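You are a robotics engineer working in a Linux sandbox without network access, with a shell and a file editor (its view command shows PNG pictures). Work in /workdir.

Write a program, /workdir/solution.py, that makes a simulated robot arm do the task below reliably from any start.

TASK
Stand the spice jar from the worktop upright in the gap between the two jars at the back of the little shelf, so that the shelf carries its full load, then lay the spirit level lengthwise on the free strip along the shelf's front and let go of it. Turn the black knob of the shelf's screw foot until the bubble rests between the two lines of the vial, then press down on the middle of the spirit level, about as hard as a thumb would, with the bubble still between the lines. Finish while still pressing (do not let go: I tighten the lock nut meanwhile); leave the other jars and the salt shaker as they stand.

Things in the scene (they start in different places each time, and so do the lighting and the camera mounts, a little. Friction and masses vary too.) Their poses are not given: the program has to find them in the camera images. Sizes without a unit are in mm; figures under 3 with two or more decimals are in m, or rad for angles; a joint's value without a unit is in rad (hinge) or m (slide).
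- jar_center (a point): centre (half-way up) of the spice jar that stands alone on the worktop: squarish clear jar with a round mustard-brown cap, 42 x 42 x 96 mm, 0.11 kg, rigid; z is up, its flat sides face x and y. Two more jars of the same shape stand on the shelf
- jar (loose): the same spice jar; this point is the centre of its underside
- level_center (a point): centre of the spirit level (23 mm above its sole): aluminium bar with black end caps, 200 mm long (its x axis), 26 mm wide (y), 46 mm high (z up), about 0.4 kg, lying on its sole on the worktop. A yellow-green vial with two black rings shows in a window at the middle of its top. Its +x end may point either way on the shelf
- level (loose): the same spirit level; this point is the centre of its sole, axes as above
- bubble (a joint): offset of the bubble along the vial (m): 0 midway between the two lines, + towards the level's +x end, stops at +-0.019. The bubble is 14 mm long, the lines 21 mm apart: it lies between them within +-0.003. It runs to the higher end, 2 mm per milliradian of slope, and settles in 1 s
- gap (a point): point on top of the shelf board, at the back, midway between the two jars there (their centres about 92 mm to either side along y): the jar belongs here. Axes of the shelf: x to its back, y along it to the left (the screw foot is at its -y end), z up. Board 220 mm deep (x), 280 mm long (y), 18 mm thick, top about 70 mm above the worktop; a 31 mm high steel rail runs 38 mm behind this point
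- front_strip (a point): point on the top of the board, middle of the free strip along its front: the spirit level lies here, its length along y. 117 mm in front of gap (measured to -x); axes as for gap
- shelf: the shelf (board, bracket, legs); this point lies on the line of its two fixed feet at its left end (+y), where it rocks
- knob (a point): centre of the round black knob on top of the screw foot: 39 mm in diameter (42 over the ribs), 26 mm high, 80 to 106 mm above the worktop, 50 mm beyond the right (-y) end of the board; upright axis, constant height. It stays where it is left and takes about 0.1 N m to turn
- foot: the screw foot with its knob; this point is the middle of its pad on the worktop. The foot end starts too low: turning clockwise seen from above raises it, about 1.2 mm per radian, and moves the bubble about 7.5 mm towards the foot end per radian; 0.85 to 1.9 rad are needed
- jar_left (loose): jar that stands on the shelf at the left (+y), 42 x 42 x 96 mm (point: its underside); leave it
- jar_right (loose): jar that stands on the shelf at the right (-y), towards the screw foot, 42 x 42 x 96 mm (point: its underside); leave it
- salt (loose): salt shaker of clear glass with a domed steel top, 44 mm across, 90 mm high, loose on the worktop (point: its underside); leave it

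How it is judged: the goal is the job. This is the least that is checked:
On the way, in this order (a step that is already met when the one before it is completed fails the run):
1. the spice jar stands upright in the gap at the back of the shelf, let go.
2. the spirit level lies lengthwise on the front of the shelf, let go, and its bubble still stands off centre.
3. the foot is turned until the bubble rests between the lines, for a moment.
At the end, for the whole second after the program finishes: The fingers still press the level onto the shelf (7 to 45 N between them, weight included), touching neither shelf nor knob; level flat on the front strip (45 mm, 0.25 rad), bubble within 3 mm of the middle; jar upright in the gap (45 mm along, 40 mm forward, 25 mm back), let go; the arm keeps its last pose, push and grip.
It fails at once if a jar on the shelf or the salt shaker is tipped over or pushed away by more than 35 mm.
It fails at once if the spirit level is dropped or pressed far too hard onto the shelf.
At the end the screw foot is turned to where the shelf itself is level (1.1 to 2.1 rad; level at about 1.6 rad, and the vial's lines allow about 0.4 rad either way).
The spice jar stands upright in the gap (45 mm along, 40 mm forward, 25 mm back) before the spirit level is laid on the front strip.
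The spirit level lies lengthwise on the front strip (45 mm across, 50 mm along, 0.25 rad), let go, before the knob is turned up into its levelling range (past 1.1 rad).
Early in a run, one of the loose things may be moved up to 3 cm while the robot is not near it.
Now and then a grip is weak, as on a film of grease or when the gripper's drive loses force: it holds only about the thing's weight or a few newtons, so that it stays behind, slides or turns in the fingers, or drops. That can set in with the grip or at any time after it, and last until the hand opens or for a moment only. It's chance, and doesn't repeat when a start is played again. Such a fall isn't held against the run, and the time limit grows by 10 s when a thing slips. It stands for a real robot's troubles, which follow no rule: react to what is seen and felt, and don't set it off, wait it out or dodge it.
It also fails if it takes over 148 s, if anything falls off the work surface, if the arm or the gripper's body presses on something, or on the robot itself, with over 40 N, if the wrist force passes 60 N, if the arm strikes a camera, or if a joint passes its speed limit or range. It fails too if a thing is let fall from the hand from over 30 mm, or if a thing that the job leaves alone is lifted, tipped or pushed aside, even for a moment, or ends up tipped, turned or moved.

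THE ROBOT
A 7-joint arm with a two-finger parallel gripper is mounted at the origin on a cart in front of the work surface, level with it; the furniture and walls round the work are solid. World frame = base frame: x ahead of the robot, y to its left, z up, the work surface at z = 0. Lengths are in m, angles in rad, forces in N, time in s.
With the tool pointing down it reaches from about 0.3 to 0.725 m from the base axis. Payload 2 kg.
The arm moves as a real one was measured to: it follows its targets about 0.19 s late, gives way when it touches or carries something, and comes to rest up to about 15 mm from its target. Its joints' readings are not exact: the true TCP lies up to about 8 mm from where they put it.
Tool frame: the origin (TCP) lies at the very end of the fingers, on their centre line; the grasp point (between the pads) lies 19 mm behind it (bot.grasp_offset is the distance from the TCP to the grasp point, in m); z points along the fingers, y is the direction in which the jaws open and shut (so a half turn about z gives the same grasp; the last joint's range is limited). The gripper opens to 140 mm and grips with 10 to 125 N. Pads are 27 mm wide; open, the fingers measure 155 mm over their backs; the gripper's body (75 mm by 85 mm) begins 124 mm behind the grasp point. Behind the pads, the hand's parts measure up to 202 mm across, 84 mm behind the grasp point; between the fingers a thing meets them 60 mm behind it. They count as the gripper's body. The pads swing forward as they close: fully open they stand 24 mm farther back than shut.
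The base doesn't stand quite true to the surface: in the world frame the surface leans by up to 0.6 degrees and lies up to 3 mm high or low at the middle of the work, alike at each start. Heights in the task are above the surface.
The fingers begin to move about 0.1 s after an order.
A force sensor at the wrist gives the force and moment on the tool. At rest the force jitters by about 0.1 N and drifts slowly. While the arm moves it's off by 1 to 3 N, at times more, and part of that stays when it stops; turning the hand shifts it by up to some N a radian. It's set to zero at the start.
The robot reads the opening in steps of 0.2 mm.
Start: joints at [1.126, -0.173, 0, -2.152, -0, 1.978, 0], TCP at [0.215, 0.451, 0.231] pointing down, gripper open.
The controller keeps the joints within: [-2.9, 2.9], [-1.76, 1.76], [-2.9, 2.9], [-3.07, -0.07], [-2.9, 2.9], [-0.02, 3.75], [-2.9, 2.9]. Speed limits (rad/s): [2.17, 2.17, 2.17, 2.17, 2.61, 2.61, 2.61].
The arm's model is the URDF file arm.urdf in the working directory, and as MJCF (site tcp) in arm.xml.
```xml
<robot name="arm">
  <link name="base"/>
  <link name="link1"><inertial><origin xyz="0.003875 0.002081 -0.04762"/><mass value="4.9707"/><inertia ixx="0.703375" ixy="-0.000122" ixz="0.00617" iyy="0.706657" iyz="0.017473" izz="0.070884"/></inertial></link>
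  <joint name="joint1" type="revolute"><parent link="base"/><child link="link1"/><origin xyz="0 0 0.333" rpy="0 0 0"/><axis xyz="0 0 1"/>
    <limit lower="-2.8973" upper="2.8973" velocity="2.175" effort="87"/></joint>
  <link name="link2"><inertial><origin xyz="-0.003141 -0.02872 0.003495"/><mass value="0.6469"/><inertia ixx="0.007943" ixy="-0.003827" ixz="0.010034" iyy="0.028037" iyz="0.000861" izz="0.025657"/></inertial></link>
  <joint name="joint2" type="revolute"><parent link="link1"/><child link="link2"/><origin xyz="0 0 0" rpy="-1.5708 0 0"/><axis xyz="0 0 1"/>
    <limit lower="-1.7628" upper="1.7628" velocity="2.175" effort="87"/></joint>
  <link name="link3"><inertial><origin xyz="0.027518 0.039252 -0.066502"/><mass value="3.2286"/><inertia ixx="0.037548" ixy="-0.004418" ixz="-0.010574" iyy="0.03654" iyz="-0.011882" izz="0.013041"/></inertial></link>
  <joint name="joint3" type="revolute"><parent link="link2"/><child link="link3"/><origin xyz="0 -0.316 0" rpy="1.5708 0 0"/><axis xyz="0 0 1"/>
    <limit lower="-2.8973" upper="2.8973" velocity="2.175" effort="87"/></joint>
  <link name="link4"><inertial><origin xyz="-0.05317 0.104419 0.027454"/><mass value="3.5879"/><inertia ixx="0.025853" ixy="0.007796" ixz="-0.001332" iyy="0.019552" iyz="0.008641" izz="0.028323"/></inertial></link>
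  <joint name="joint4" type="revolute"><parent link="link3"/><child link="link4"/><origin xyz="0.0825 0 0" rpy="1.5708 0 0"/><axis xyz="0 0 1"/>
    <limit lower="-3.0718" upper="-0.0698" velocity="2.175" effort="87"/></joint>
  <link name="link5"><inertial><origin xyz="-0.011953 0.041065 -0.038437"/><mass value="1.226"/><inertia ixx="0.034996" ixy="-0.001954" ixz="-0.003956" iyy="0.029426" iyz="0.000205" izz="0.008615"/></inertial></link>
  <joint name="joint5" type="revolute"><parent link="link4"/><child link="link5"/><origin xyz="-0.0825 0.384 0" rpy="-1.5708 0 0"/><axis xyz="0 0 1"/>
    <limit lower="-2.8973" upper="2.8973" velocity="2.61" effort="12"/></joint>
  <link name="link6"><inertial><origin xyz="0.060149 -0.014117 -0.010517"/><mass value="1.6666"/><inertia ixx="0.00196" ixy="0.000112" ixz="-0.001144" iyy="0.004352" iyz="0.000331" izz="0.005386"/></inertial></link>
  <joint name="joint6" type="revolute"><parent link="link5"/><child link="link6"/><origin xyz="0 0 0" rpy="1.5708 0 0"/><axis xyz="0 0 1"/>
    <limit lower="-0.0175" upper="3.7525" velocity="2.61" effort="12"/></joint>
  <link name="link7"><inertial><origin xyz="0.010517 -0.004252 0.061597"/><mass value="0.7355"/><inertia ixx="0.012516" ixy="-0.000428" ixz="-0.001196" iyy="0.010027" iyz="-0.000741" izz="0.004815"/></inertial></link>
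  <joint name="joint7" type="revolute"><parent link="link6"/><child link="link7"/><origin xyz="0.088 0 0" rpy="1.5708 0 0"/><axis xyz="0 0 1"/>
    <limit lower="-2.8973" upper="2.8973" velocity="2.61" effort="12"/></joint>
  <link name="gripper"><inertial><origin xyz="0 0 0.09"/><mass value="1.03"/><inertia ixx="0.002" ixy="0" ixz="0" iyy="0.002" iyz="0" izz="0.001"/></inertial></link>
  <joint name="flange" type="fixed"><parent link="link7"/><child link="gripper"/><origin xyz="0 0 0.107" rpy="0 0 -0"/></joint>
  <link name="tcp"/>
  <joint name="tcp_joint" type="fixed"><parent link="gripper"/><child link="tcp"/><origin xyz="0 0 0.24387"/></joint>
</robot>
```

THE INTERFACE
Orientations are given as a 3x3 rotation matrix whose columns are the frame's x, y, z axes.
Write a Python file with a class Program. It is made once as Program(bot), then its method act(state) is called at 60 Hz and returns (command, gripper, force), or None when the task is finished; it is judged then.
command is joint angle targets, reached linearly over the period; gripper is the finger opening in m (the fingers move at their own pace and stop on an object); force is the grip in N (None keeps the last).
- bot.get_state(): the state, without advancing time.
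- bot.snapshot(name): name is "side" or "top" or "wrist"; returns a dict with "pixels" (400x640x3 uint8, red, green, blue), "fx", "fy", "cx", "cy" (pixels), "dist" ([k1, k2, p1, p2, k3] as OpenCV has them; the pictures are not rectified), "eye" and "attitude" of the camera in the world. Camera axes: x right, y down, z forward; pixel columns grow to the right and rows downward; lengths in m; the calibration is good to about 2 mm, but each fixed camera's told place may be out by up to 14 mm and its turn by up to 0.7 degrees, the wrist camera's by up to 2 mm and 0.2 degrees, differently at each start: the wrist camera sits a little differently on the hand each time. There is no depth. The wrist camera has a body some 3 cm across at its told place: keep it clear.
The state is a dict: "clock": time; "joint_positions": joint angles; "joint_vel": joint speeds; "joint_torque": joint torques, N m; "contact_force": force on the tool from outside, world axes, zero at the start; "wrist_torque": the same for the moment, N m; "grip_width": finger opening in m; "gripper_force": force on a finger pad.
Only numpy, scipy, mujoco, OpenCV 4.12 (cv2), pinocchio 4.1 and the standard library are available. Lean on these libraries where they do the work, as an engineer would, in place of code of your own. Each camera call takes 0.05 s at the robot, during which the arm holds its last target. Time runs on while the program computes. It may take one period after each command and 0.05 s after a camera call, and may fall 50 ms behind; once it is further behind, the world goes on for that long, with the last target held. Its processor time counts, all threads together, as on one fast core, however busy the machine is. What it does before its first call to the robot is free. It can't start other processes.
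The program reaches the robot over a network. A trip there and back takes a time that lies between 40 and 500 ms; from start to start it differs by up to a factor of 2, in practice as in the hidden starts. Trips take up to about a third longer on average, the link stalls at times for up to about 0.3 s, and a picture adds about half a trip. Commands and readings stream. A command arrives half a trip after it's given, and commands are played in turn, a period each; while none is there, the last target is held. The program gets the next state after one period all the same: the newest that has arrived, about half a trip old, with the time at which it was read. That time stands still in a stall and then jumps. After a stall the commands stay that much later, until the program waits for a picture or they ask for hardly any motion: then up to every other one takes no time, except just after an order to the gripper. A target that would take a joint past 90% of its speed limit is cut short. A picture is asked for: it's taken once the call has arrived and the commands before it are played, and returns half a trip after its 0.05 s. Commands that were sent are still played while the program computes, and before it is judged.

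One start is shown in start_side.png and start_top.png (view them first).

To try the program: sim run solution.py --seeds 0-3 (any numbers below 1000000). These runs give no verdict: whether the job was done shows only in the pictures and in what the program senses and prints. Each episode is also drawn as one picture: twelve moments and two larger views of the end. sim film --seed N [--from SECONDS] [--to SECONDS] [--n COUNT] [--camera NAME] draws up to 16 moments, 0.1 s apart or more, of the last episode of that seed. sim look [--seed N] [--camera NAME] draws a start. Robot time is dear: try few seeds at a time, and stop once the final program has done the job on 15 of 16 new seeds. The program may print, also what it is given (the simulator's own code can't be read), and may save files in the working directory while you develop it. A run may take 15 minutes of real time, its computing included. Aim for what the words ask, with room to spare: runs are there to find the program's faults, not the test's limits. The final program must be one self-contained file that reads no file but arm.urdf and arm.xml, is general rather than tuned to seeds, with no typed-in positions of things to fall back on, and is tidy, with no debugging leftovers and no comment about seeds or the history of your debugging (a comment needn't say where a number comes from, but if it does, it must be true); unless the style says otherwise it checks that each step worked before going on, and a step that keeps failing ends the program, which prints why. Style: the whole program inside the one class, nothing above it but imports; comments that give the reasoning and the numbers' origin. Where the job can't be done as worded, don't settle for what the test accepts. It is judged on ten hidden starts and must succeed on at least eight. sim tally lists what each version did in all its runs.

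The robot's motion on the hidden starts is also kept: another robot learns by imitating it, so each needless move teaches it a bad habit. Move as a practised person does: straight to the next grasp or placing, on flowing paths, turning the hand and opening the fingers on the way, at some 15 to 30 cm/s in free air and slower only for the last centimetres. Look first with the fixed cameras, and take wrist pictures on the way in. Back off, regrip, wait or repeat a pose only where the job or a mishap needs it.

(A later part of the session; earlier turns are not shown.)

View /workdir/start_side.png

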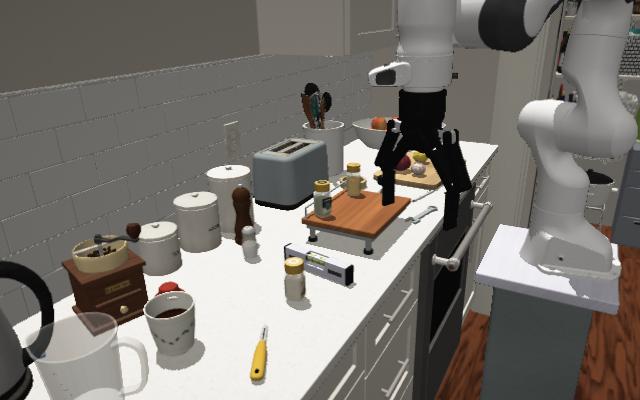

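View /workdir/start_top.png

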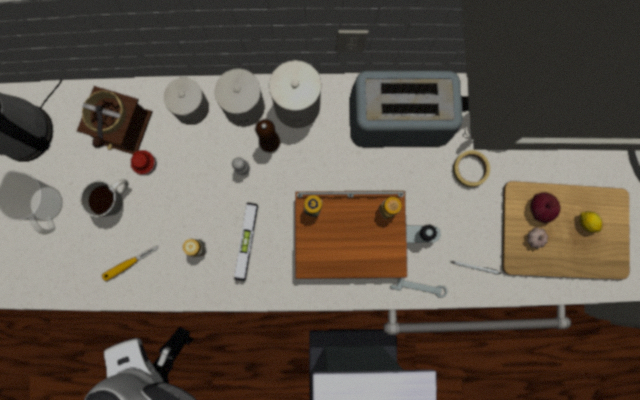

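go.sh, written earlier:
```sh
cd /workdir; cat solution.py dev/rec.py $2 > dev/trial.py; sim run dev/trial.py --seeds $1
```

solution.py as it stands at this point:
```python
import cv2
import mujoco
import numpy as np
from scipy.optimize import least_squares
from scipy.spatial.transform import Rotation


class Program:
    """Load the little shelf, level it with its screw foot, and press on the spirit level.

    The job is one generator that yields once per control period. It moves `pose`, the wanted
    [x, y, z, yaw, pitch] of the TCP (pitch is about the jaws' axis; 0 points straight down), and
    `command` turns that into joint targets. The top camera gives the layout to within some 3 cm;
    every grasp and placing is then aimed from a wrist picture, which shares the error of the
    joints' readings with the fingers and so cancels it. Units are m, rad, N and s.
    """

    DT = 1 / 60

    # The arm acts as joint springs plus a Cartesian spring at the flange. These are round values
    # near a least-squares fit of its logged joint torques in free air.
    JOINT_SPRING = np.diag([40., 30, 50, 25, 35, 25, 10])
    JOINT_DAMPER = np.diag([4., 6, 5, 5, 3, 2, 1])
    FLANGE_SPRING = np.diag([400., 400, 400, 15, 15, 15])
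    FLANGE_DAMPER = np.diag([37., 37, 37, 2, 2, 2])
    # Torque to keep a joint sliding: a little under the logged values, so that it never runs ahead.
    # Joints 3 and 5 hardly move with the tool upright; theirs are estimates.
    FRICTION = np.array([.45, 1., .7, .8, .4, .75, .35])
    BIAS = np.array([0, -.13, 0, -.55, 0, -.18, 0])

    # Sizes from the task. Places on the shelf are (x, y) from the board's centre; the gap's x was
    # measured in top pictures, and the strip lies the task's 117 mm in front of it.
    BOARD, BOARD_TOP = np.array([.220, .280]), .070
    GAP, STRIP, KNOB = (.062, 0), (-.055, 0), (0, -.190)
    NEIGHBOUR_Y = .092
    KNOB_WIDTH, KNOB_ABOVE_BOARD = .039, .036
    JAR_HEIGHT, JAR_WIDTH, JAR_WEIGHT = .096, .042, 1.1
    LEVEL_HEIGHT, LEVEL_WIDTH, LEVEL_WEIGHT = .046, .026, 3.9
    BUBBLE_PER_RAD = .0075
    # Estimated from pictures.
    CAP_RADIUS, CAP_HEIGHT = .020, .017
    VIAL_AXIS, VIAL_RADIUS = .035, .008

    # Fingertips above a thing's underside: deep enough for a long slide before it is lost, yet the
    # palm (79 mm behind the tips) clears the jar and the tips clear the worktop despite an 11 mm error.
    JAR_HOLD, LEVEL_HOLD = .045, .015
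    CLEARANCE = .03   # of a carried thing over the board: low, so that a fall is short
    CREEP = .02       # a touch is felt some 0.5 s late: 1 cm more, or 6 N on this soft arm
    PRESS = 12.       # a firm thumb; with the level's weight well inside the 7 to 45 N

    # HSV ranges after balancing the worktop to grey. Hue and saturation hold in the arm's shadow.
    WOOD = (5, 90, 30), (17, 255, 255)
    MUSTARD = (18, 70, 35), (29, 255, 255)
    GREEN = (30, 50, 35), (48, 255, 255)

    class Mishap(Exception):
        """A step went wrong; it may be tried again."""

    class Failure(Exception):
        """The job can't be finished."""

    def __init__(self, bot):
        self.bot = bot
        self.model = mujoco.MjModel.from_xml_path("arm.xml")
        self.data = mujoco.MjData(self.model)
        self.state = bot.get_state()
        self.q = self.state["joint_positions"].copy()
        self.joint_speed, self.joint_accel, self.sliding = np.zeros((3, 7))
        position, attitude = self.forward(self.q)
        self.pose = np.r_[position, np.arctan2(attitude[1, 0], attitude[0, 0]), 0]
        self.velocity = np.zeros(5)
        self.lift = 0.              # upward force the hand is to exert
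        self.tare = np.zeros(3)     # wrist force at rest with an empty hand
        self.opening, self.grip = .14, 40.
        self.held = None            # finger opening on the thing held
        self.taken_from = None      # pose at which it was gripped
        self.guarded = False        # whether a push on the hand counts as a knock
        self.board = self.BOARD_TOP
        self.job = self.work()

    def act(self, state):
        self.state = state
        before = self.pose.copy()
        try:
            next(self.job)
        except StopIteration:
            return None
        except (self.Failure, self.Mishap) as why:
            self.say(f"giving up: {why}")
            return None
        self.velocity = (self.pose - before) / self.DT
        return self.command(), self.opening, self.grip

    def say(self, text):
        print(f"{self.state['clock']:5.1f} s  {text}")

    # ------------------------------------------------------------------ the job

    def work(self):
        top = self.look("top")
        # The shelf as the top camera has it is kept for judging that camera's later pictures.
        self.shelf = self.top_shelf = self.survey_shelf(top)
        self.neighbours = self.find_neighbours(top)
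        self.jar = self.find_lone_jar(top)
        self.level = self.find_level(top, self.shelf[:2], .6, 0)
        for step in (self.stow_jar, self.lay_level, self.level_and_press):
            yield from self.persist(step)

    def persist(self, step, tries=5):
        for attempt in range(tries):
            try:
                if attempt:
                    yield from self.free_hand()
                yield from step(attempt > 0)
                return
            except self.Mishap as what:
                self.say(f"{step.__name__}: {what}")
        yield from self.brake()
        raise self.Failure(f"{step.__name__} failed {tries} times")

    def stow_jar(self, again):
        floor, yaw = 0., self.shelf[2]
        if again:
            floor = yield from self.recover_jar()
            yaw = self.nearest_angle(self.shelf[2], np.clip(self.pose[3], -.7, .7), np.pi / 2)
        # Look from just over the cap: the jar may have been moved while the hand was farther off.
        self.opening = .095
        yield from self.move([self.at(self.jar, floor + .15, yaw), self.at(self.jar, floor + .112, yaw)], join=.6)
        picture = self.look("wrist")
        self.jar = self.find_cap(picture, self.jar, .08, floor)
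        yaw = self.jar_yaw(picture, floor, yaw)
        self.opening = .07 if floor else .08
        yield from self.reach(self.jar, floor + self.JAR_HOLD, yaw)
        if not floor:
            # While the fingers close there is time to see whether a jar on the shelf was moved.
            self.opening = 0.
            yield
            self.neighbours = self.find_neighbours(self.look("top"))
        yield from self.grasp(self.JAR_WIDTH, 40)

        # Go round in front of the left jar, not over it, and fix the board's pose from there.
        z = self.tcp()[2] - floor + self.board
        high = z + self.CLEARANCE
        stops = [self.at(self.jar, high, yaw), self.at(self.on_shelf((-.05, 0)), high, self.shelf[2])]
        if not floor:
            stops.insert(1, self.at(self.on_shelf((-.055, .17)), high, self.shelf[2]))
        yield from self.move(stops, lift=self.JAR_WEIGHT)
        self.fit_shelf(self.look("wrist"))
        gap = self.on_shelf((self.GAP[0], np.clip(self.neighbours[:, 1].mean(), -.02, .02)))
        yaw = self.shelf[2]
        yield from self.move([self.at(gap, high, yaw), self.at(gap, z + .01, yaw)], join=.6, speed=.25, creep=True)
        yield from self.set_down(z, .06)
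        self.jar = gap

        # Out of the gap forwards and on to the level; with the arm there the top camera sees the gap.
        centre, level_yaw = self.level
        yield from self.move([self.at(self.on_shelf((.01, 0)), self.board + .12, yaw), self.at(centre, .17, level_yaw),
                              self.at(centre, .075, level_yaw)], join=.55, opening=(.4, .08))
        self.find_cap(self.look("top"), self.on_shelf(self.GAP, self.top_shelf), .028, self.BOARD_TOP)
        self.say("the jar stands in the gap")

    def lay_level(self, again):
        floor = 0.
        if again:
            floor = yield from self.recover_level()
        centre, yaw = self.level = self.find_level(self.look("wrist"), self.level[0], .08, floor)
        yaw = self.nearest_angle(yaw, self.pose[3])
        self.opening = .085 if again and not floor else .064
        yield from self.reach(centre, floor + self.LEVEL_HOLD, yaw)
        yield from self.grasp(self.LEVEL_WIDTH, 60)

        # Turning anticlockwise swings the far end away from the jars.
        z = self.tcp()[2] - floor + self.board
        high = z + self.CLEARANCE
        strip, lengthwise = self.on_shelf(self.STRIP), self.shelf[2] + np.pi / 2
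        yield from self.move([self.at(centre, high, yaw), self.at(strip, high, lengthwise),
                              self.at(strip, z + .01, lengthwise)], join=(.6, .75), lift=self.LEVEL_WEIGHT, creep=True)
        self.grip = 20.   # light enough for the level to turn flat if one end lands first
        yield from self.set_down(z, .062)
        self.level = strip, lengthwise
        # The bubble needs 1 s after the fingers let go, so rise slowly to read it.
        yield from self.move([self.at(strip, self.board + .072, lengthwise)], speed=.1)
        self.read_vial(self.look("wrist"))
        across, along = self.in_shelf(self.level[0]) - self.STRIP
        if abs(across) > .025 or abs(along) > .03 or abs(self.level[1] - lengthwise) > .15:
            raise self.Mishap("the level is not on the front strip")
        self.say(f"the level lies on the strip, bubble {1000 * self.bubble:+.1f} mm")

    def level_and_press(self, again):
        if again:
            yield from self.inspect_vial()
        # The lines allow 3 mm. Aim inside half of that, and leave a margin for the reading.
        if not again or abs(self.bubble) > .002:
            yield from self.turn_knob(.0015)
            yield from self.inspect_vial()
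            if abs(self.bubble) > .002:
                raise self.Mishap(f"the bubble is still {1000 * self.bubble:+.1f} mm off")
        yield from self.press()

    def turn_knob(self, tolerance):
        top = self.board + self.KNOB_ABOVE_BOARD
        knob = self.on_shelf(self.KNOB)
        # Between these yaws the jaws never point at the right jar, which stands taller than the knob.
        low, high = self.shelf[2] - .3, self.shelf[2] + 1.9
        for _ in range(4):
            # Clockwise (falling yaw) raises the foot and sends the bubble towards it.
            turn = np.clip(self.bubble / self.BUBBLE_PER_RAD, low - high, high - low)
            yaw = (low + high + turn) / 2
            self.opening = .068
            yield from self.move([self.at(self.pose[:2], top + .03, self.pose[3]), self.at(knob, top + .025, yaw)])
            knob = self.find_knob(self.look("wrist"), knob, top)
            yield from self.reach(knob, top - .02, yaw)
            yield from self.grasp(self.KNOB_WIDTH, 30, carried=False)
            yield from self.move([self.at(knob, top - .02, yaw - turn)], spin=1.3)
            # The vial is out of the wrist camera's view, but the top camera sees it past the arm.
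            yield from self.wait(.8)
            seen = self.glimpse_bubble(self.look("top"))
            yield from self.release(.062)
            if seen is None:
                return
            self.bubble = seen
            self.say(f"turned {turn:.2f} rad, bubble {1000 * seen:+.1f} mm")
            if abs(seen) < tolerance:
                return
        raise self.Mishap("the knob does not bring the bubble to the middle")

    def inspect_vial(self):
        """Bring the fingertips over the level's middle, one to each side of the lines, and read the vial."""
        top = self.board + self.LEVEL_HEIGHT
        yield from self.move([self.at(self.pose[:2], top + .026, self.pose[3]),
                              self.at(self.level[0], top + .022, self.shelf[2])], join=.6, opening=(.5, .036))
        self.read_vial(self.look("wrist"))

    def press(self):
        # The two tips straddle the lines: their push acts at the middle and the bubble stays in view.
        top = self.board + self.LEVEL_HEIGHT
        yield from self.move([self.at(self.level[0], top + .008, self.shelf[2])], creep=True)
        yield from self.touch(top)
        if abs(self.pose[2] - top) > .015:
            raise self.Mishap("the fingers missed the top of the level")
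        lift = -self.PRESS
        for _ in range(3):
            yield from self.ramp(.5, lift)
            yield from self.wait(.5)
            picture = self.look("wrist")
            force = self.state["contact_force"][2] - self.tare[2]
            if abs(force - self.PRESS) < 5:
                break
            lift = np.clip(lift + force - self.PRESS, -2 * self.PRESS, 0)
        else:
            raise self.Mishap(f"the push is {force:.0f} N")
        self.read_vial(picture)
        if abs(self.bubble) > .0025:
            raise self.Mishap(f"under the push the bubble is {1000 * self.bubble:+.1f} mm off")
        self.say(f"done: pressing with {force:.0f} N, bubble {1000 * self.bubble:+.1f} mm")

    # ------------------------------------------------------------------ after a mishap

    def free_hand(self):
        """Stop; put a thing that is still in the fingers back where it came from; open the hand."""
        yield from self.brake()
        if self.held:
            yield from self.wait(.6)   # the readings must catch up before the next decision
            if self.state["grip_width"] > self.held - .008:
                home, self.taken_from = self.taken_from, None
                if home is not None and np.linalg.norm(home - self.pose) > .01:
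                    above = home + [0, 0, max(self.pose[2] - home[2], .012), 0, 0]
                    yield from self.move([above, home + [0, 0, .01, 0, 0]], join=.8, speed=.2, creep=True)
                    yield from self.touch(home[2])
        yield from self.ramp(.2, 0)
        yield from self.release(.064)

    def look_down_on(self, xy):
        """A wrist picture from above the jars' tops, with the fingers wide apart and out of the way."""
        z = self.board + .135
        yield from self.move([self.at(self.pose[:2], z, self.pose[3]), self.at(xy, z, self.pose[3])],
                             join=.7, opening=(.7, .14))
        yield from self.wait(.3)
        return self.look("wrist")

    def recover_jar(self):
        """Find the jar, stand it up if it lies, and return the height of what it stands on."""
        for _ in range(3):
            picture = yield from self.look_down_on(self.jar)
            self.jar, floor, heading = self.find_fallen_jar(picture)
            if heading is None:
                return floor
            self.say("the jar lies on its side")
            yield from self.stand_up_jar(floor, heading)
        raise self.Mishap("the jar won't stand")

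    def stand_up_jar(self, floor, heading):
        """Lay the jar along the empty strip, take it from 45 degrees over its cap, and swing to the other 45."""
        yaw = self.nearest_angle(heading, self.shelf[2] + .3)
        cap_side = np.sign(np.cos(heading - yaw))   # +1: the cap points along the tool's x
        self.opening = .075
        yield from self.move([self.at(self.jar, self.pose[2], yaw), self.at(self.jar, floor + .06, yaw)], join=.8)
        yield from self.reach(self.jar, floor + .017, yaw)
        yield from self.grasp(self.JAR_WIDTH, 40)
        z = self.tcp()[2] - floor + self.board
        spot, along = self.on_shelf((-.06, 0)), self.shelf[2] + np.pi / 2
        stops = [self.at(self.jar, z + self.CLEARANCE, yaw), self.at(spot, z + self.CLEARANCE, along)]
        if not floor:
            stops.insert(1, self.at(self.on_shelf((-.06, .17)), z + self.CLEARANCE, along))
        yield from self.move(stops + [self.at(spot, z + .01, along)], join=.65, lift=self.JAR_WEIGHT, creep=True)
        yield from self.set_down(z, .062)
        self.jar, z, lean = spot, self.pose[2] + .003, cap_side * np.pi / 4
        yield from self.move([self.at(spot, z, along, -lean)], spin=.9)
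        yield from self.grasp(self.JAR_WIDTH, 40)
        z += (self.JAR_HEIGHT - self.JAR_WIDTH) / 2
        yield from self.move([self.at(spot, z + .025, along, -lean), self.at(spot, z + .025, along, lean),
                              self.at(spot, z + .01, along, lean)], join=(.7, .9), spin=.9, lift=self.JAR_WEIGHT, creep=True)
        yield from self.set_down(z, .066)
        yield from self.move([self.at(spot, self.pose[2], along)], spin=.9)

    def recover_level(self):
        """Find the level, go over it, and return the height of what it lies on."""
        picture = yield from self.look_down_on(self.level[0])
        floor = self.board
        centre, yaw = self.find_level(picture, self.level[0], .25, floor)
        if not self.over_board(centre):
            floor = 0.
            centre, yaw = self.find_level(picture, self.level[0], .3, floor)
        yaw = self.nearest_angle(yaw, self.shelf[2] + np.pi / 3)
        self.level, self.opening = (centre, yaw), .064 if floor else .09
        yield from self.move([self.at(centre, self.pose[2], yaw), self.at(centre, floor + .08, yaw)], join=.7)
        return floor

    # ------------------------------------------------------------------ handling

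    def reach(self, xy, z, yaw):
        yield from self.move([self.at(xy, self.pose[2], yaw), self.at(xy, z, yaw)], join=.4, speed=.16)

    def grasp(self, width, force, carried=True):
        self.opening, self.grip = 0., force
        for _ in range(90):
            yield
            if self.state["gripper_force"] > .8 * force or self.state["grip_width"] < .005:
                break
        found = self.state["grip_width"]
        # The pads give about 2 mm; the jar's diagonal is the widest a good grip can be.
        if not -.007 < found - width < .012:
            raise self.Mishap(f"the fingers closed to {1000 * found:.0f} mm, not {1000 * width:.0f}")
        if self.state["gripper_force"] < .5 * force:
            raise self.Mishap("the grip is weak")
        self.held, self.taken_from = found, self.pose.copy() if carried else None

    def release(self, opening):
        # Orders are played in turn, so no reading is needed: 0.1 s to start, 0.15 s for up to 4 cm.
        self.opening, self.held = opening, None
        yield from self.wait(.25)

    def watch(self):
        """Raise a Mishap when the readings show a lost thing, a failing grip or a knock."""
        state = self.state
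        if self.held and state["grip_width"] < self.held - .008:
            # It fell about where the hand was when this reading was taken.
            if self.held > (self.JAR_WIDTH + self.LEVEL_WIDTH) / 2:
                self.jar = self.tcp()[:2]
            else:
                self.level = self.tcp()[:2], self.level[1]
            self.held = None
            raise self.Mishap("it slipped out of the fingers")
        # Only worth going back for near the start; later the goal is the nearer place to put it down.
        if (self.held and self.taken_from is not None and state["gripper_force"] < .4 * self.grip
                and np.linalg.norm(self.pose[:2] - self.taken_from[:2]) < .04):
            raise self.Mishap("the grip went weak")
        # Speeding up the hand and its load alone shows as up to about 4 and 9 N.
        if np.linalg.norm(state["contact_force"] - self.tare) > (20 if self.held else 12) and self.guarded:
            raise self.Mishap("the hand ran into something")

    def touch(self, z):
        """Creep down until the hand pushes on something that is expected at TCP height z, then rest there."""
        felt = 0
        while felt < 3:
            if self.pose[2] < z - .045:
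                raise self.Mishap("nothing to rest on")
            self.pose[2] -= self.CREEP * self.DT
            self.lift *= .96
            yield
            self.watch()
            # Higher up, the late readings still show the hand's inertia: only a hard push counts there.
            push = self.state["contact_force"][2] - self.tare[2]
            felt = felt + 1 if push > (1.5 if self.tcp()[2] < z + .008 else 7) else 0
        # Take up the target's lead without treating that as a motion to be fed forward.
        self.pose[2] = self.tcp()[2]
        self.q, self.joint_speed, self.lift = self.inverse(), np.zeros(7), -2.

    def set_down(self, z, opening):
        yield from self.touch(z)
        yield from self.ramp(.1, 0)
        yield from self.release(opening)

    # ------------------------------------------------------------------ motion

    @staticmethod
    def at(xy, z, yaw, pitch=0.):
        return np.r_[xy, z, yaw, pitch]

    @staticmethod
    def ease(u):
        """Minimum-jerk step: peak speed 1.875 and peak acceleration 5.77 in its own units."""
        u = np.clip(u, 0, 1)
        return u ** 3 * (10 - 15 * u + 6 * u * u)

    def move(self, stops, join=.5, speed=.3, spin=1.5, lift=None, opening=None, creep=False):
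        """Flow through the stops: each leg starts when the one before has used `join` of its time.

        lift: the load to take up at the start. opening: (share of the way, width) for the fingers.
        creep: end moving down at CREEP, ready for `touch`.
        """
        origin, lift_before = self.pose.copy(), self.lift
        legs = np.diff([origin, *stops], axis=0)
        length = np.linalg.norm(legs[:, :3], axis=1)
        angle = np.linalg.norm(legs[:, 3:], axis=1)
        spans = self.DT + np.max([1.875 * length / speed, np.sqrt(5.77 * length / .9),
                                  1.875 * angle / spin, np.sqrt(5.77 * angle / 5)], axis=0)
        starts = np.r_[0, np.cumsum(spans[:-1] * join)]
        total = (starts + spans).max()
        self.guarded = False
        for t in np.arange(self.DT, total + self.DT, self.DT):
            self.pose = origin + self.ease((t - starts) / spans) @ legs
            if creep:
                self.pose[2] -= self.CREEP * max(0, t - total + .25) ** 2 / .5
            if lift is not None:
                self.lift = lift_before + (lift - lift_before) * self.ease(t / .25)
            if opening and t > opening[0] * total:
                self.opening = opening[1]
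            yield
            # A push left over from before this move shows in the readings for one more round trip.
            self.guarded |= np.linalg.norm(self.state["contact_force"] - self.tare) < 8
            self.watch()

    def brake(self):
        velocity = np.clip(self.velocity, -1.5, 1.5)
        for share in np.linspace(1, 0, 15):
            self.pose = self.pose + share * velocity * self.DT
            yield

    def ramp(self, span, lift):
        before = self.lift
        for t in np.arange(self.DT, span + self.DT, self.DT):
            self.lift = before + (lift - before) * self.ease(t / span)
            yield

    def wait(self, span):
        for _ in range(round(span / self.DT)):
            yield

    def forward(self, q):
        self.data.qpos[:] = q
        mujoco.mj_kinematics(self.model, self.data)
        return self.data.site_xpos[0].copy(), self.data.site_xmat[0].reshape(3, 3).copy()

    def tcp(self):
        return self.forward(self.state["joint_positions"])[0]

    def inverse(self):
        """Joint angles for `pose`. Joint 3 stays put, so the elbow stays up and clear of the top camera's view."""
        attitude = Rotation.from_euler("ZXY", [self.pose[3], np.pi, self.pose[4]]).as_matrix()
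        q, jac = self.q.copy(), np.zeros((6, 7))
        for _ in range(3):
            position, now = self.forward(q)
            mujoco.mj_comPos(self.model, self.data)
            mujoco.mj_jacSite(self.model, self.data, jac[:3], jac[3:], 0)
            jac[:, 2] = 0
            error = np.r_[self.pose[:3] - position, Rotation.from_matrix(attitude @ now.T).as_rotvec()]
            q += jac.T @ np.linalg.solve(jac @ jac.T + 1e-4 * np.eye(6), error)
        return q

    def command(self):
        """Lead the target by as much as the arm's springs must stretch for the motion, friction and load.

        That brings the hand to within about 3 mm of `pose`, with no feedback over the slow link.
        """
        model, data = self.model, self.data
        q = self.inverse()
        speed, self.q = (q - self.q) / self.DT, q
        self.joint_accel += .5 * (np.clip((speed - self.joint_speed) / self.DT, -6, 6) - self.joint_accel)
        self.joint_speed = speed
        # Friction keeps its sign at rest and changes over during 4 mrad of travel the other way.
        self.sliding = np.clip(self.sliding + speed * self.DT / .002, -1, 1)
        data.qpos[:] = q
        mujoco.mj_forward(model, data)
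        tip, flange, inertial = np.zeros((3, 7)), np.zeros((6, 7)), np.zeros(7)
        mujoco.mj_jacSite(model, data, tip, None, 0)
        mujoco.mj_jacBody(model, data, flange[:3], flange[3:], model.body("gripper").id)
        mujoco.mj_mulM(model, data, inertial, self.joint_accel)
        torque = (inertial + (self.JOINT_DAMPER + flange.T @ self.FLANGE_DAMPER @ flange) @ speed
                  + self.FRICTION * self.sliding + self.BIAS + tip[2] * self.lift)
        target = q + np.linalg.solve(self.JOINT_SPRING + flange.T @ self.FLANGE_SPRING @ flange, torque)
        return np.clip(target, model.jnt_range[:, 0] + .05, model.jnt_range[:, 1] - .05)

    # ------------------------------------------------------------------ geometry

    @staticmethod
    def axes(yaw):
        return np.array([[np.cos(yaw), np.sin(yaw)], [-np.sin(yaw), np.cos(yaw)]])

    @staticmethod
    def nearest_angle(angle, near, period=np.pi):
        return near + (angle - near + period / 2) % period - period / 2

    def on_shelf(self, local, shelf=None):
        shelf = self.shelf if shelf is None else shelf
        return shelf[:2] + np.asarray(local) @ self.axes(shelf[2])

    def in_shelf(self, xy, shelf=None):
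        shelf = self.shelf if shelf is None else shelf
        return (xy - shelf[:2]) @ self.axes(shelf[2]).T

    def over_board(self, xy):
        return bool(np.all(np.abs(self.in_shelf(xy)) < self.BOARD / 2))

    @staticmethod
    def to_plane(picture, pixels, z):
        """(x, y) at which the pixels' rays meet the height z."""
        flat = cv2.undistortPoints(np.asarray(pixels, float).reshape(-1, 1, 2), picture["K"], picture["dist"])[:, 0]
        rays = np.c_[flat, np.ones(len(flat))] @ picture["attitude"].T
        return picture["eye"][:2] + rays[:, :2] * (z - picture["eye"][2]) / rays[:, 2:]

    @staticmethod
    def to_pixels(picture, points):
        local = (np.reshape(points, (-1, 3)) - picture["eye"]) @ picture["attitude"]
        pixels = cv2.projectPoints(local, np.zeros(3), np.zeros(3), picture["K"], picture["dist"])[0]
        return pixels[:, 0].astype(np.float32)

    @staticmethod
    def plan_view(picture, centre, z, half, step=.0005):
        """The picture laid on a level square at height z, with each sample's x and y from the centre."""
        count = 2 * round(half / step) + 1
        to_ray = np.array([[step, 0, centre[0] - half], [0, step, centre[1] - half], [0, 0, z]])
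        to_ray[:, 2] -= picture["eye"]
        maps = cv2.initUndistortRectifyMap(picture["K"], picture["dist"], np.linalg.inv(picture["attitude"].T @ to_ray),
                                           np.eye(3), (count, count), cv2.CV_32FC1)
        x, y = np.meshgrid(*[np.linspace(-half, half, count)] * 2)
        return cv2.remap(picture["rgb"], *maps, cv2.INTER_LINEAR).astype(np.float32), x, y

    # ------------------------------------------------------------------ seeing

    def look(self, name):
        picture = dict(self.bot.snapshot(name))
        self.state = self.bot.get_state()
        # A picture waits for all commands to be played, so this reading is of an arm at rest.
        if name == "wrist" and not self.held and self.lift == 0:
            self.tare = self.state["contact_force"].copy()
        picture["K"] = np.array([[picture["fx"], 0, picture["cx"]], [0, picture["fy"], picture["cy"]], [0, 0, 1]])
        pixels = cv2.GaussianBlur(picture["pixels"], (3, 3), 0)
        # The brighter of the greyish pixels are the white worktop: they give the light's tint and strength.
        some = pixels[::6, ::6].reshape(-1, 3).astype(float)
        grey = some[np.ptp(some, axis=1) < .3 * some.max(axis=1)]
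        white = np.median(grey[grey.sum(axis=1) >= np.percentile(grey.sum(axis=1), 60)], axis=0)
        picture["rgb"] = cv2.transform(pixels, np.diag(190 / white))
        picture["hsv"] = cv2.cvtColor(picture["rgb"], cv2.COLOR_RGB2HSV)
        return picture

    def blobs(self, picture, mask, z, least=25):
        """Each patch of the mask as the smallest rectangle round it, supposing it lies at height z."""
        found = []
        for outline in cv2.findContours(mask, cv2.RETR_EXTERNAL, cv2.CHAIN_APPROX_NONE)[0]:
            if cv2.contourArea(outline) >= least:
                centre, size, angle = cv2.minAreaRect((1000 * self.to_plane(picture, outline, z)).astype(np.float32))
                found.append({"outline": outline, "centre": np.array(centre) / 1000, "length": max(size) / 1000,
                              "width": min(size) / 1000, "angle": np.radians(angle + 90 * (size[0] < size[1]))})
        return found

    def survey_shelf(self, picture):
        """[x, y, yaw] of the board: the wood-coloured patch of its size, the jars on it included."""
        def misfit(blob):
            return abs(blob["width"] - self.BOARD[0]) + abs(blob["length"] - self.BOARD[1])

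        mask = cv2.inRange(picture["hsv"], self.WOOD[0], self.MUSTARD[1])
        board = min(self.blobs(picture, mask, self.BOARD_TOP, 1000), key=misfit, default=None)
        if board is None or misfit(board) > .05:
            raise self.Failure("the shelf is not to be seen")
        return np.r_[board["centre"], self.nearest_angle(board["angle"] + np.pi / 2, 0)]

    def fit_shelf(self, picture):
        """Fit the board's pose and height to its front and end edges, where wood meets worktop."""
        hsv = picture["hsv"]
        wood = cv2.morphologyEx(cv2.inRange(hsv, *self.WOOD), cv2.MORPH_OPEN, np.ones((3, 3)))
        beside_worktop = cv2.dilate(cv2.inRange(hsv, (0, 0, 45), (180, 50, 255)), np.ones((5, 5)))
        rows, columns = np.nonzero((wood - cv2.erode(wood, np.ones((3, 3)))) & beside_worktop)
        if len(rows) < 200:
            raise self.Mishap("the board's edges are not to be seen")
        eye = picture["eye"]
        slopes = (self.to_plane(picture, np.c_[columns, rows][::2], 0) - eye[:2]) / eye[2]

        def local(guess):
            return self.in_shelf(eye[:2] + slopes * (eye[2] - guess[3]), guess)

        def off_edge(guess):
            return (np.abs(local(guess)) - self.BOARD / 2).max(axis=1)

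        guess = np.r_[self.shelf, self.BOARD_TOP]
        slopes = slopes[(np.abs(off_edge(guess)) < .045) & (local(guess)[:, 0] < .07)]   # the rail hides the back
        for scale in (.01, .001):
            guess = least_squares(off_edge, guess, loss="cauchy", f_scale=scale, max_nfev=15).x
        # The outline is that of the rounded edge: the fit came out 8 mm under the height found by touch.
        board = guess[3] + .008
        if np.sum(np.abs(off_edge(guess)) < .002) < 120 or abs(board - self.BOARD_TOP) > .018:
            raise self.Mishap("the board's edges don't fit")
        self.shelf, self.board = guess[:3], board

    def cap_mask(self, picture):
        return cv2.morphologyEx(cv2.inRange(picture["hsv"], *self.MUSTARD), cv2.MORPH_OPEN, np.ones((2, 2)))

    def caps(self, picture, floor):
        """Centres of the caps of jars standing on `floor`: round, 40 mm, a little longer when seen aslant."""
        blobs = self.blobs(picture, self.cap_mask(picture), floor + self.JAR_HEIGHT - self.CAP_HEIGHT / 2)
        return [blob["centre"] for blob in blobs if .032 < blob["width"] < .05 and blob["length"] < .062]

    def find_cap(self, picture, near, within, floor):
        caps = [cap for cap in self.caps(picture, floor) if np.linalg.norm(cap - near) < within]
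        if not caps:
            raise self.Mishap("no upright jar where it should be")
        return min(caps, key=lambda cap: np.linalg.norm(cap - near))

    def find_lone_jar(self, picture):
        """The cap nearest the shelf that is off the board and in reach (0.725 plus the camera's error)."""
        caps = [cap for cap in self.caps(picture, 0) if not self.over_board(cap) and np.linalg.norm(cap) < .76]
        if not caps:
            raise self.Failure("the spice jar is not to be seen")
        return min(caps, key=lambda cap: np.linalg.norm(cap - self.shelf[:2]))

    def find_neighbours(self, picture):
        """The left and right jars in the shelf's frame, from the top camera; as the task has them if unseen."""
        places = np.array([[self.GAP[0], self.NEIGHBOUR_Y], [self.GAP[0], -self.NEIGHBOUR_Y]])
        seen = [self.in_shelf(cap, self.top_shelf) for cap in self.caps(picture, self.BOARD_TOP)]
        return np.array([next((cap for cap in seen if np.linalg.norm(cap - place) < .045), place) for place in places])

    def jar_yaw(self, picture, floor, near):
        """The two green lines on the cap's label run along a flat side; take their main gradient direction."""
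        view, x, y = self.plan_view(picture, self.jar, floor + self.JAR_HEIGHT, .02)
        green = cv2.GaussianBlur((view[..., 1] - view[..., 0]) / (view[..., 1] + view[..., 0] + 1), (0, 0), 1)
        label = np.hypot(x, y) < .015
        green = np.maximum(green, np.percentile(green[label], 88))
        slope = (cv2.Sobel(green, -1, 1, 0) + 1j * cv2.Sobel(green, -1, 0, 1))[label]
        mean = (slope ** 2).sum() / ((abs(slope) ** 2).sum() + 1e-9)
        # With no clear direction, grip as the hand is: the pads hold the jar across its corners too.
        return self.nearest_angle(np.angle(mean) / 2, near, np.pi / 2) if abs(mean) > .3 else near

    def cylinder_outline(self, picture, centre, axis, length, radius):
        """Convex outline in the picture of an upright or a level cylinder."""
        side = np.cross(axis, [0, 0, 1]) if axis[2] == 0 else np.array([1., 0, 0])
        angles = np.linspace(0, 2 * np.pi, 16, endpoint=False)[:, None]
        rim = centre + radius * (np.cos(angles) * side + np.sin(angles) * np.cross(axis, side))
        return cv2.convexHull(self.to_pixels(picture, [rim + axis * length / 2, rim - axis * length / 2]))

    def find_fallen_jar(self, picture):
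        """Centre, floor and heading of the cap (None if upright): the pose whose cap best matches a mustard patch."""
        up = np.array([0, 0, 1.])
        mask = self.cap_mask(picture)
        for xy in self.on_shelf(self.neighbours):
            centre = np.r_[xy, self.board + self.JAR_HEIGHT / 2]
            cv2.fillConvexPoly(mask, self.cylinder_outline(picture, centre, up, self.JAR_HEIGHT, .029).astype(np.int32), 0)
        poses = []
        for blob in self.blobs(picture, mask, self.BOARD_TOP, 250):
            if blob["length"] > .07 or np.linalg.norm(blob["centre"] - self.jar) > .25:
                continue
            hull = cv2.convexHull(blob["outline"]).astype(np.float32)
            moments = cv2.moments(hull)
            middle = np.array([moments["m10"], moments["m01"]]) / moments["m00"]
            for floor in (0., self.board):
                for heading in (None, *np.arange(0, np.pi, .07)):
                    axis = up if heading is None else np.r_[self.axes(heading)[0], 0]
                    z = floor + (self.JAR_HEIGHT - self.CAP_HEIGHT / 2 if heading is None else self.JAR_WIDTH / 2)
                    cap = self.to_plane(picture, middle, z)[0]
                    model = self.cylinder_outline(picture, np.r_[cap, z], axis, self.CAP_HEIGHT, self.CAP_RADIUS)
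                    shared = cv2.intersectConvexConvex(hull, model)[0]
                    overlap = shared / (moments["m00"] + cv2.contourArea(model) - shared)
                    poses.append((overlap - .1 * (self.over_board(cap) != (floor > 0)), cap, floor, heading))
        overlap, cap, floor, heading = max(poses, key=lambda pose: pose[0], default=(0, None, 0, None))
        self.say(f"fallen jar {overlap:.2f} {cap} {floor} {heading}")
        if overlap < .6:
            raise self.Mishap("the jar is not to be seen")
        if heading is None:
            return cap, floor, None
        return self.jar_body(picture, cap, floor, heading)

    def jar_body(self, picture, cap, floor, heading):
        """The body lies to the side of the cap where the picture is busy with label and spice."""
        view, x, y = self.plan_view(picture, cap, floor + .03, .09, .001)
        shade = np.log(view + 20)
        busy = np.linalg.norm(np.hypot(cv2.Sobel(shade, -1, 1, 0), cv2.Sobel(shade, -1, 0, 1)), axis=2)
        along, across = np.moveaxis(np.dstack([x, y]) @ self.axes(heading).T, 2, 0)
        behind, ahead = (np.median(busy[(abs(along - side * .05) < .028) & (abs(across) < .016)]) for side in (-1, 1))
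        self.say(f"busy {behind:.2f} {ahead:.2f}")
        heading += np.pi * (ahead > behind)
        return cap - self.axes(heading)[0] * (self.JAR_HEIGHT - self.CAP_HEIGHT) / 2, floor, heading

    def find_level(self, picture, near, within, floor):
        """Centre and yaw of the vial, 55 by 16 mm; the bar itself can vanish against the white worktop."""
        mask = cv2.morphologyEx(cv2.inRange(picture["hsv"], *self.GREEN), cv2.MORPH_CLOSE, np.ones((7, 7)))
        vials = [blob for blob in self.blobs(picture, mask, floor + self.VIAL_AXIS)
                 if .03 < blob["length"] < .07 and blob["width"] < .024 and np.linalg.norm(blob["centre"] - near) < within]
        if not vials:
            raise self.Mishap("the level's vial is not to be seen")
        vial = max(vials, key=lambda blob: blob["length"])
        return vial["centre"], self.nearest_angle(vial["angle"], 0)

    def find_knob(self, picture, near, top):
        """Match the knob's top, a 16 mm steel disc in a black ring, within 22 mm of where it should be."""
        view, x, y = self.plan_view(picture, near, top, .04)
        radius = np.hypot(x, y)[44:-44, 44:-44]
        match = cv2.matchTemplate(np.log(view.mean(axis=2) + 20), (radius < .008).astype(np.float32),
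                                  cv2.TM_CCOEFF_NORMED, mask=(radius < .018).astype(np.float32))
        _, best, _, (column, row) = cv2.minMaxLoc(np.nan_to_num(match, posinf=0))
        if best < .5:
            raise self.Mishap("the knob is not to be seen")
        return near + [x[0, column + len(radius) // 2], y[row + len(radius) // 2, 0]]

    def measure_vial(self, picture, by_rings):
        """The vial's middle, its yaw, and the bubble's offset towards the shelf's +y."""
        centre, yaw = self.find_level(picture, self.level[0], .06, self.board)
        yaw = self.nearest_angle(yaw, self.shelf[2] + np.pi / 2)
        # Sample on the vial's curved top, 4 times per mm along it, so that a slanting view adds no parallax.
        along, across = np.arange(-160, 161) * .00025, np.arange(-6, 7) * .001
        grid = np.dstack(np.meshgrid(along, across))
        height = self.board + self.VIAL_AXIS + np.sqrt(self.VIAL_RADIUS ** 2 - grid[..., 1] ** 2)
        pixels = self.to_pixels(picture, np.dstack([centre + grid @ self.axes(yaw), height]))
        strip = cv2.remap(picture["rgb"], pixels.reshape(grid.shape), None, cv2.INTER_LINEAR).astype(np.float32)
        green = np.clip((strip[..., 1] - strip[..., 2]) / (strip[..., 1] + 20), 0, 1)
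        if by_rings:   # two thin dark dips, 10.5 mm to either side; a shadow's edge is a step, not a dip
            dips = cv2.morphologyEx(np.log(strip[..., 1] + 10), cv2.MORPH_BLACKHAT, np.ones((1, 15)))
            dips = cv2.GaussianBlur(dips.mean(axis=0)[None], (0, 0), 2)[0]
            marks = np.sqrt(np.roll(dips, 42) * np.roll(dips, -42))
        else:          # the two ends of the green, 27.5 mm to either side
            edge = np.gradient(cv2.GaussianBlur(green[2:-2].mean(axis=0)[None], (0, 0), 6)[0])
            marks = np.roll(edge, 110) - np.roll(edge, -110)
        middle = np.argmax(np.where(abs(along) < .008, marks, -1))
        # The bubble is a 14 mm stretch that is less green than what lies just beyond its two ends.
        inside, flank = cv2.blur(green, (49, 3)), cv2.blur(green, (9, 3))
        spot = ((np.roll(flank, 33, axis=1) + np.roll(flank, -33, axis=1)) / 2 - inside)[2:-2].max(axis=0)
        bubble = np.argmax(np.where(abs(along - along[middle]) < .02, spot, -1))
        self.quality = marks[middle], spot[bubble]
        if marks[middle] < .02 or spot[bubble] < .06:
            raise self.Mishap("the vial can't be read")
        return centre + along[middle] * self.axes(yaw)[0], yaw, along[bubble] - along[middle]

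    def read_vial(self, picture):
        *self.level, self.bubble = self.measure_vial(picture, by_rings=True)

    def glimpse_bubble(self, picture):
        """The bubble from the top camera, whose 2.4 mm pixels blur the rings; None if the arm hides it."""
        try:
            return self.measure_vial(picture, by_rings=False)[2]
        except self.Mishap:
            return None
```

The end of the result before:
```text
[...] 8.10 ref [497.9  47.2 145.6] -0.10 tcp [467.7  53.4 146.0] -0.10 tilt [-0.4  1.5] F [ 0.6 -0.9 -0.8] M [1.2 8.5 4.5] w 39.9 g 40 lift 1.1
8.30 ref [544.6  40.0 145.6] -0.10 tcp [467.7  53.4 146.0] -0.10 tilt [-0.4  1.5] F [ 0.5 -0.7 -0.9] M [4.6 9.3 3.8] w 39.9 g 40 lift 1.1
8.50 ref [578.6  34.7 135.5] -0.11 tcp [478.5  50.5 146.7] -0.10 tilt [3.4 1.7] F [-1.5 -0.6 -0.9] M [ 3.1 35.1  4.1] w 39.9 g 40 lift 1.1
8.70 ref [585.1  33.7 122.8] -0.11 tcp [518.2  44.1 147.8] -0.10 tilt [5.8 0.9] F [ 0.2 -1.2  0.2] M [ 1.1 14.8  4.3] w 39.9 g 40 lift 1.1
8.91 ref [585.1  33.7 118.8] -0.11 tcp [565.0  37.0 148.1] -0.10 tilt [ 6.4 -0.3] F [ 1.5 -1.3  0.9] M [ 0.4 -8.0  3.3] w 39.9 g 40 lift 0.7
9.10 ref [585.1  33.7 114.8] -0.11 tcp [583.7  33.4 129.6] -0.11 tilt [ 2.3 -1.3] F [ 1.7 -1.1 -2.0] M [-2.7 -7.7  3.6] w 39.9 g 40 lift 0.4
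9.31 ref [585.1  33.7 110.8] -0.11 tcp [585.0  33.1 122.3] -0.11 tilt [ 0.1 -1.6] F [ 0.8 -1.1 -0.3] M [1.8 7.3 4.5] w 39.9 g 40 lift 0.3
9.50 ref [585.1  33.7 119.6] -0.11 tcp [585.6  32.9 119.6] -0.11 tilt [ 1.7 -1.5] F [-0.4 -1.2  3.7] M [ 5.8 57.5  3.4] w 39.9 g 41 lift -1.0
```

```bash
cd /workdir; cat > dev/edit3.py <<'E'
s=open('solution.py').read()
def rep(a,b,n=1):
    global s
    assert s.count(a)>=1,a
    s=s.replace(a,b)
def between(a,b,new):
    global s
    i=s.index(a); j=s.index(b,i); s=s[:i]+new+s[j:]
rep("import cv2\n","from collections import deque\n\nimport cv2\n")
rep('''        self.guarded = False        # whether''','''        self.forces = deque([np.zeros(3)], maxlen=5)
        self.floor = 0.             # height of what the thing to be picked up stands on
        self.astray = False         # whether that thing has to be searched for
        self.guarded = False        # whether''')
rep('''        self.state = state
        before''','''        self.state = state
        self.forces.append(state["contact_force"])
        before''')
rep('''                self.say(f"{step.__name__}: {what}")
''','''                self.say(f"{step.__name__}: {what}")
                self.astray = not isinstance(what, self.StayedBehind)
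''')
rep('''    class Failure(''','''    class StayedBehind(Mishap):
        """The grip failed right where the thing was picked up."""

    class Failure(''')
rep('''        for attempt in range(tries):
            try:''','''        self.floor, self.astray = 0., False
        for attempt in range(tries):
            try:''')
between("        floor, yaw = 0., self.shelf[2]\n","        # Look from just",'''        if self.astray:
            yield from self.recover_jar()
        floor = self.floor
        yaw = self.nearest_angle(self.shelf[2], self.pose[3], np.pi / 2) if floor else self.shelf[2]
''')
rep('''        yield from self.move([self.at(self.jar, floor + .15, yaw), self.at(self.jar, floor + .112, yaw)], join=.6)''',
'''        yield from self.move([self.at(self.jar, floor + .14, yaw), self.at(self.jar, floor + .112, yaw)], join=.65)''')
rep("        yield from self.move(stops, lift=self.JAR_WEIGHT)","        yield from self.move(stops, join=(.5, .65)[:len(stops) - 1], lift=self.JAR_WEIGHT)")
between("        floor = 0.\n        if again:\n            floor = yield from self.recover_level()","        centre, yaw = self.level = ",'''        if self.astray:
            yield from self.recover_level()
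        floor = self.floor
        if again:
            self.opening = .064 if floor else .085
            hover = self.at(self.level[0], floor + .075, self.level[1])
            yield from self.move([self.at(self.level[0], self.pose[2], self.level[1]), hover], join=.7)
''')
rep("        self.opening = .085 if again and not floor else .064\n","        self.opening = .064\n")
rep("        self.grip = 20.   # light enough for the level to turn flat if one end lands first\n","")
rep("            self.lift *= .96\n","")
between("    def turn_knob","    def inspect_vial",'''    def turn_knob(self):
        top = self.board + self.KNOB_ABOVE_BOARD
        knob = self.on_shelf(self.KNOB)
        # Between these yaws the hand's wide parts stay off the right jar, which stands taller than the knob.
        low, high = self.shelf[2] - .4, self.shelf[2] + 2.
        for _ in range(4):
            # Clockwise (falling yaw) raises the foot and sends the bubble towards it.
            yaw = np.clip((low + high + self.bubble / self.BUBBLE_PER_RAD) / 2, low, high)
            self.opening = .068
            yield from self.move([self.at(self.pose[:2], max(self.pose[2], top + .025), self.pose[3]),
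                                  self.at(knob, top + .025, yaw)])
            knob = self.find_knob(self.look("wrist"), knob, top)
            yield from self.reach(knob, top - .02, yaw)
            yield from self.grasp(self.KNOB_WIDTH, 30, carried=False)
            for _ in range(3):
                turn = yaw - np.clip(yaw - self.bubble / self.BUBBLE_PER_RAD, low, high)
                yaw -= turn
                yield from self.move([self.at(knob, top - .02, yaw)], spin=1.3)
                # The vial is out of the wrist camera's view, but the top camera sees it past the arm.
                yield from self.wait(.8)
                before, seen = self.bubble, self.glimpse_bubble(self.look("top"))
                # If it was hidden, leave the verdict to the wrist picture that comes next.
                self.bubble = 0. if seen is None else seen
                self.say(f"turned {turn:.2f} rad, bubble " + ("hidden" if seen is None else f"{1000 * seen:+.1f} mm"))
                centred = abs(self.bubble) < self.CENTRED - .0003
                # A bubble that came less than half-way means slipping fingers or no room to turn: grip anew.
                if centred or abs(self.bubble) > abs(before) / 2:
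                    break
            yield from self.release(.062)
            if centred:
                return
        raise self.Mishap("the knob does not bring the bubble to the middle")

''')
between("        # The lines allow 3 mm. Aim","        yield from self.press()",'''        if not again or abs(self.bubble) > self.CENTRED:
            yield from self.turn_knob()
            yield from self.inspect_vial()
            if abs(self.bubble) > self.CENTRED:
                raise self.Mishap(f"the bubble is still {1000 * self.bubble:+.1f} mm off")
''')
rep('''    PRESS = 12.''','''    CENTRED = .002    # the lines allow 3 mm; the readings are good to about 0.5 mm
    PRESS = 12.''')
between("    def free_hand","    def look_down_on",'''    def free_hand(self):
        """Stop; put a thing that is still in the fingers back where it came from; open the hand."""
        yield from self.brake()
        home, self.taken_from = self.taken_from, None
        if self.held and home is not None:
            # The readings must catch up to tell whether it is still there.
            deadline = self.state["clock"] + .6
            while not self.slipped_out() and self.state["clock"] < deadline:
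                yield
            if not self.slipped_out() and np.linalg.norm(home - self.pose) > .01:
                above = home + [0, 0, max(self.pose[2] - home[2], .01), 0, 0]
                yield from self.move([above, home + [0, 0, .01, 0, 0]], join=.8, speed=.2, creep=True)
                yield from self.touch(home[2])
                yield from self.release(.064)
                # Up far enough for the tips to clear the jar, the taller of the two things.
                yield from self.move([self.at(home[:2], self.pose[2] + .065, home[3])], lift=0)
        self.opening, self.held = max(self.opening, .064), None
        yield from self.ramp(.25, 0)

''')
rep('''        """Find the jar, stand it up if it lies, and return the height of what it stands on."""''','''        """Find the jar, and stand it up if it lies."""''')
rep('''            self.jar, floor, heading = self.find_fallen_jar(picture)
            if heading is None:
                return floor''','''            self.jar, self.floor, heading = self.find_fallen_jar(picture)
            if heading is None:
                return''')
rep("self.stand_up_jar(floor, heading)\n        raise","self.stand_up_jar(self.floor, heading)\n        raise")
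between("    def recover_level","    # ------------------------------------------------------------------ handling",'''    def recover_level(self):
        """Find the level, on the board or on the worktop."""
        picture = yield from self.look_down_on(self.level[0])
        on_board = self.over_board(self.find_level(picture, self.level[0], .25, self.board)[0])
        self.floor = self.board if on_board else 0.
        centre, yaw = self.find_level(picture, self.level[0], .3, self.floor)
        self.level = centre, self.nearest_angle(yaw, self.shelf[2] + np.pi / 3)

''')
rep('raise self.Mishap("the grip is weak")','raise self.Mishap("the grip is weak")')
between("    def watch(self)","    def touch(",'''    def slipped_out(self):
        return self.state["grip_width"] < self.held - .008

    def push(self):
        """Force on the hand from outside. The median drops the one-reading spike of a first touch."""
        return np.median(self.forces, axis=0) - self.tare

    def watch(self):
        """Raise a Mishap when the readings show a lost thing, a failing grip or a knock."""
        if self.held and self.taken_from is not None:
            here = self.tcp()
            # Only near the start is it worth going back; later the goal is as near a place to put it down.
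            if self.state["gripper_force"] < .4 * self.grip and np.linalg.norm(here - self.taken_from[:3]) < .07:
                raise self.StayedBehind("the grip failed at the lift")
            if self.slipped_out():
                # It fell about where the hand was when this reading was taken.
                if self.held > (self.JAR_WIDTH + self.LEVEL_WIDTH) / 2:
                    self.jar = here[:2]
                else:
                    self.level = here[:2], self.level[1]
                self.held = None
                raise self.Mishap("it slipped out of the fingers")
        # Speeding up the hand alone shows as up to about 4 N, with the level 9 N.
        if self.guarded and np.linalg.norm(self.push()) > (20 if self.held else 12):
            raise self.Mishap("the hand ran into something")

''')
between("        felt = 0\n","        # Take up",'''        # Higher up, the late readings still show the hand's inertia: only a hard push counts there.
        while self.push()[2] < (2 - .6 * self.lift if self.tcp()[2] < z + .008 else 7):
            if self.pose[2] < z - .045:
                raise self.Mishap("nothing to rest on")
            self.pose[2] -= self.CREEP * self.DT
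            yield
            self.watch()
''')
rep('''np.linalg.norm(self.state["contact_force"] - self.tare) < 8''','np.linalg.norm(self.push()) < 8')
rep('''        self.state = self.bot.get_state()
        # A picture''','''        self.state = self.bot.get_state()
        self.forces.extend([self.state["contact_force"]] * self.forces.maxlen)
        # A picture''')
rep('''force = self.state["contact_force"][2] - self.tare[2]''','force = self.push()[2]')
open('solution.py','w').write(s)
E
python3 dev/edit3.py
cat > dev/sc_jar.py <<'E'
_B2 = Program
class Program(_B2):
    def stow_jar(s, again):
        if not again:
            import random
            rng=random.Random(int(s.jar[0]*1e7))
            s.opening=.095
            yield from s.move([s.at(s.jar,.14,0),s.at(s.jar,.112,0)])
            s.jar=s.find_cap(s.look('wrist'),s.jar,.08,0)
            floor=0
            if rng.random()<.5:
                yield from s.reach(s.jar,.045,0); yield from s.grasp(.042,40)
                t=s.on_shelf((-.04,.03)); floor=.07
                yield from s.move([s.at(s.jar,.15,0),s.at(t,.15,0),s.at(t,.125,0)],join=.8,lift=1.1,creep=True)
                yield from s.set_down(.115,.07); s.jar=t
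                yield from s.move([s.at(t,.19,0)]); a=-np.pi/2+rng.uniform(-.2,.3)
            else: a=rng.uniform(2.4,3.6)
            d=np.array([np.cos(a),np.sin(a)]); s.opening=0; y=s.nearest_angle(a,0)
            yield from s.move([s.at(s.jar-.045*d,floor+.115,y),s.at(s.jar-.045*d,floor+.083,y),s.at(s.jar+.02*d,floor+.083,y),s.at(s.jar+.02*d,floor+.12,y)],join=1,speed=.15)
            raise s.Mishap('knocked over on purpose')
        yield from super().stow_jar(again)
    def lay_level(s,again):
        raise s.Failure('end of test'); yield
E
sh dev/go.sh 11-14 dev/sc_jar.py
```

```text
seed 11: ran (44.23 s, 0.07 s of it while the program computed)
  peaks (forces smoothed over 0.04 s; joint_speed as a share of its limit): {'wrist_N': 13.61, 'joint_speed': 0.6}
  printed:
      8.1 s     contact -1.9
     13.0 s  stow_jar: knocked over on purpose
     15.0 s  fallen jar 0.81 [ 0.448  -0.0217] 0.07 1.54
     15.0 s  busy 0.09 0.12
     15.0 s  the jar lies on its side
     21.9 s     contact 0.6
     28.5 s     contact 17.7
     32.1 s  fallen jar 0.93 [0.4189 0.0748] 0.07 None
     39.5 s     contact 0.5
     42.7 s  the jar stands in the gap
     42.7 s  giving up: end of test
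    saved 13
seed 12: ran (42.05 s, 0.05 s of it while the program computed)
  peaks (forces smoothed over 0.04 s; joint_speed as a share of its limit): {'wrist_N': 6.51, 'joint_speed': 0.65}
  printed:
      5.4 s  stow_jar: knocked over on purpose
      7.6 s  fallen jar 0.91 [0.3798 0.4593] 0.0 2.45
      7.6 s  busy 0.06 0.08
      7.6 s  the jar lies on its side
     10.6 s  stow_jar: the fingers closed to 5 mm, not 42
     13.1 s  fallen jar 0.93 [0.3841 0.4579] 0.0 2.45
     13.1 s  busy 0.05 0.05
     13.1 s  the jar lies on its side
     19.7 s     contact 2.3
     27.0 s     contact -6.0
     30.6 s  fallen jar 0.90 [0.4398 0.1105] 0.07 None
     37.5 s     contact 0.3
     40.6 s  the jar stands in the gap
     40.6 s  giving up: end of test
    saved 12
seed 13: ran (54.6 s, 0.07 s of it while the program computed)
  peaks (forces smoothed over 0.04 s; joint_speed as a share of its limit): {'wrist_N': 12.43, 'joint_speed': 0.85}
  printed:
      5.4 s  stow_jar: knocked over on purpose
      7.7 s  fallen jar 0.92 [0.3986 0.4562] 0.0 3.08
      7.7 s  busy 0.43 0.07
      7.7 s  the jar lies on its side
     14.1 s     contact -2.1
     17.1 s  stow_jar: the grip failed at the lift
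     20.2 s     contact -11.1
     24.4 s  stow_jar: no upright jar where it should be
     26.5 s  fallen jar 0.87 [0.4851 0.0532] 0.07 1.4700000000000002
     26.5 s  busy 0.12 0.34
     26.5 s  the jar lies on its side
     31.7 s     contact 0.2
     39.0 s     contact 9.4
     42.8 s  fallen jar 0.92 [0.4785 0.1027] 0.07 None
     49.9 s     contact 0.3
     53.1 s  the jar stands in the gap
     53.1 s  giving up: end of test
    saved 14
seed 14: ran (38.23 s, 0.05 s of it while the program computed)
  peaks (forces smoothed over 0.04 s; joint_speed as a share of its limit): {'wrist_N': 8.75, 'joint_speed': 0.66}
  printed:
      5.7 s  stow_jar: knocked over on purpose
      8.0 s  fallen jar 0.90 [0.4273 0.4769] 0.0 2.66
      8.0 s  busy 0.36 0.04
      8.0 s  the jar lies on its side
     15.0 s     contact -2.2
     22.3 s     contact -2.1
     26.0 s  fallen jar 0.92 [0.4627 0.0668] 0.07 None
     33.4 s     contact 0.5
     36.7 s  the jar stands in the gap
     36.7 s  giving up: end of test
    saved 11
seed 11 drawn, picture: /workdir/pics/film_29_11.png
seed 12 drawn, picture: /workdir/pics/film_29_12.png
seed 13 drawn, picture: /workdir/pics/film_29_13.png
seed 14 drawn, picture: /workdir/pics/film_29_14.png
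4 run
```

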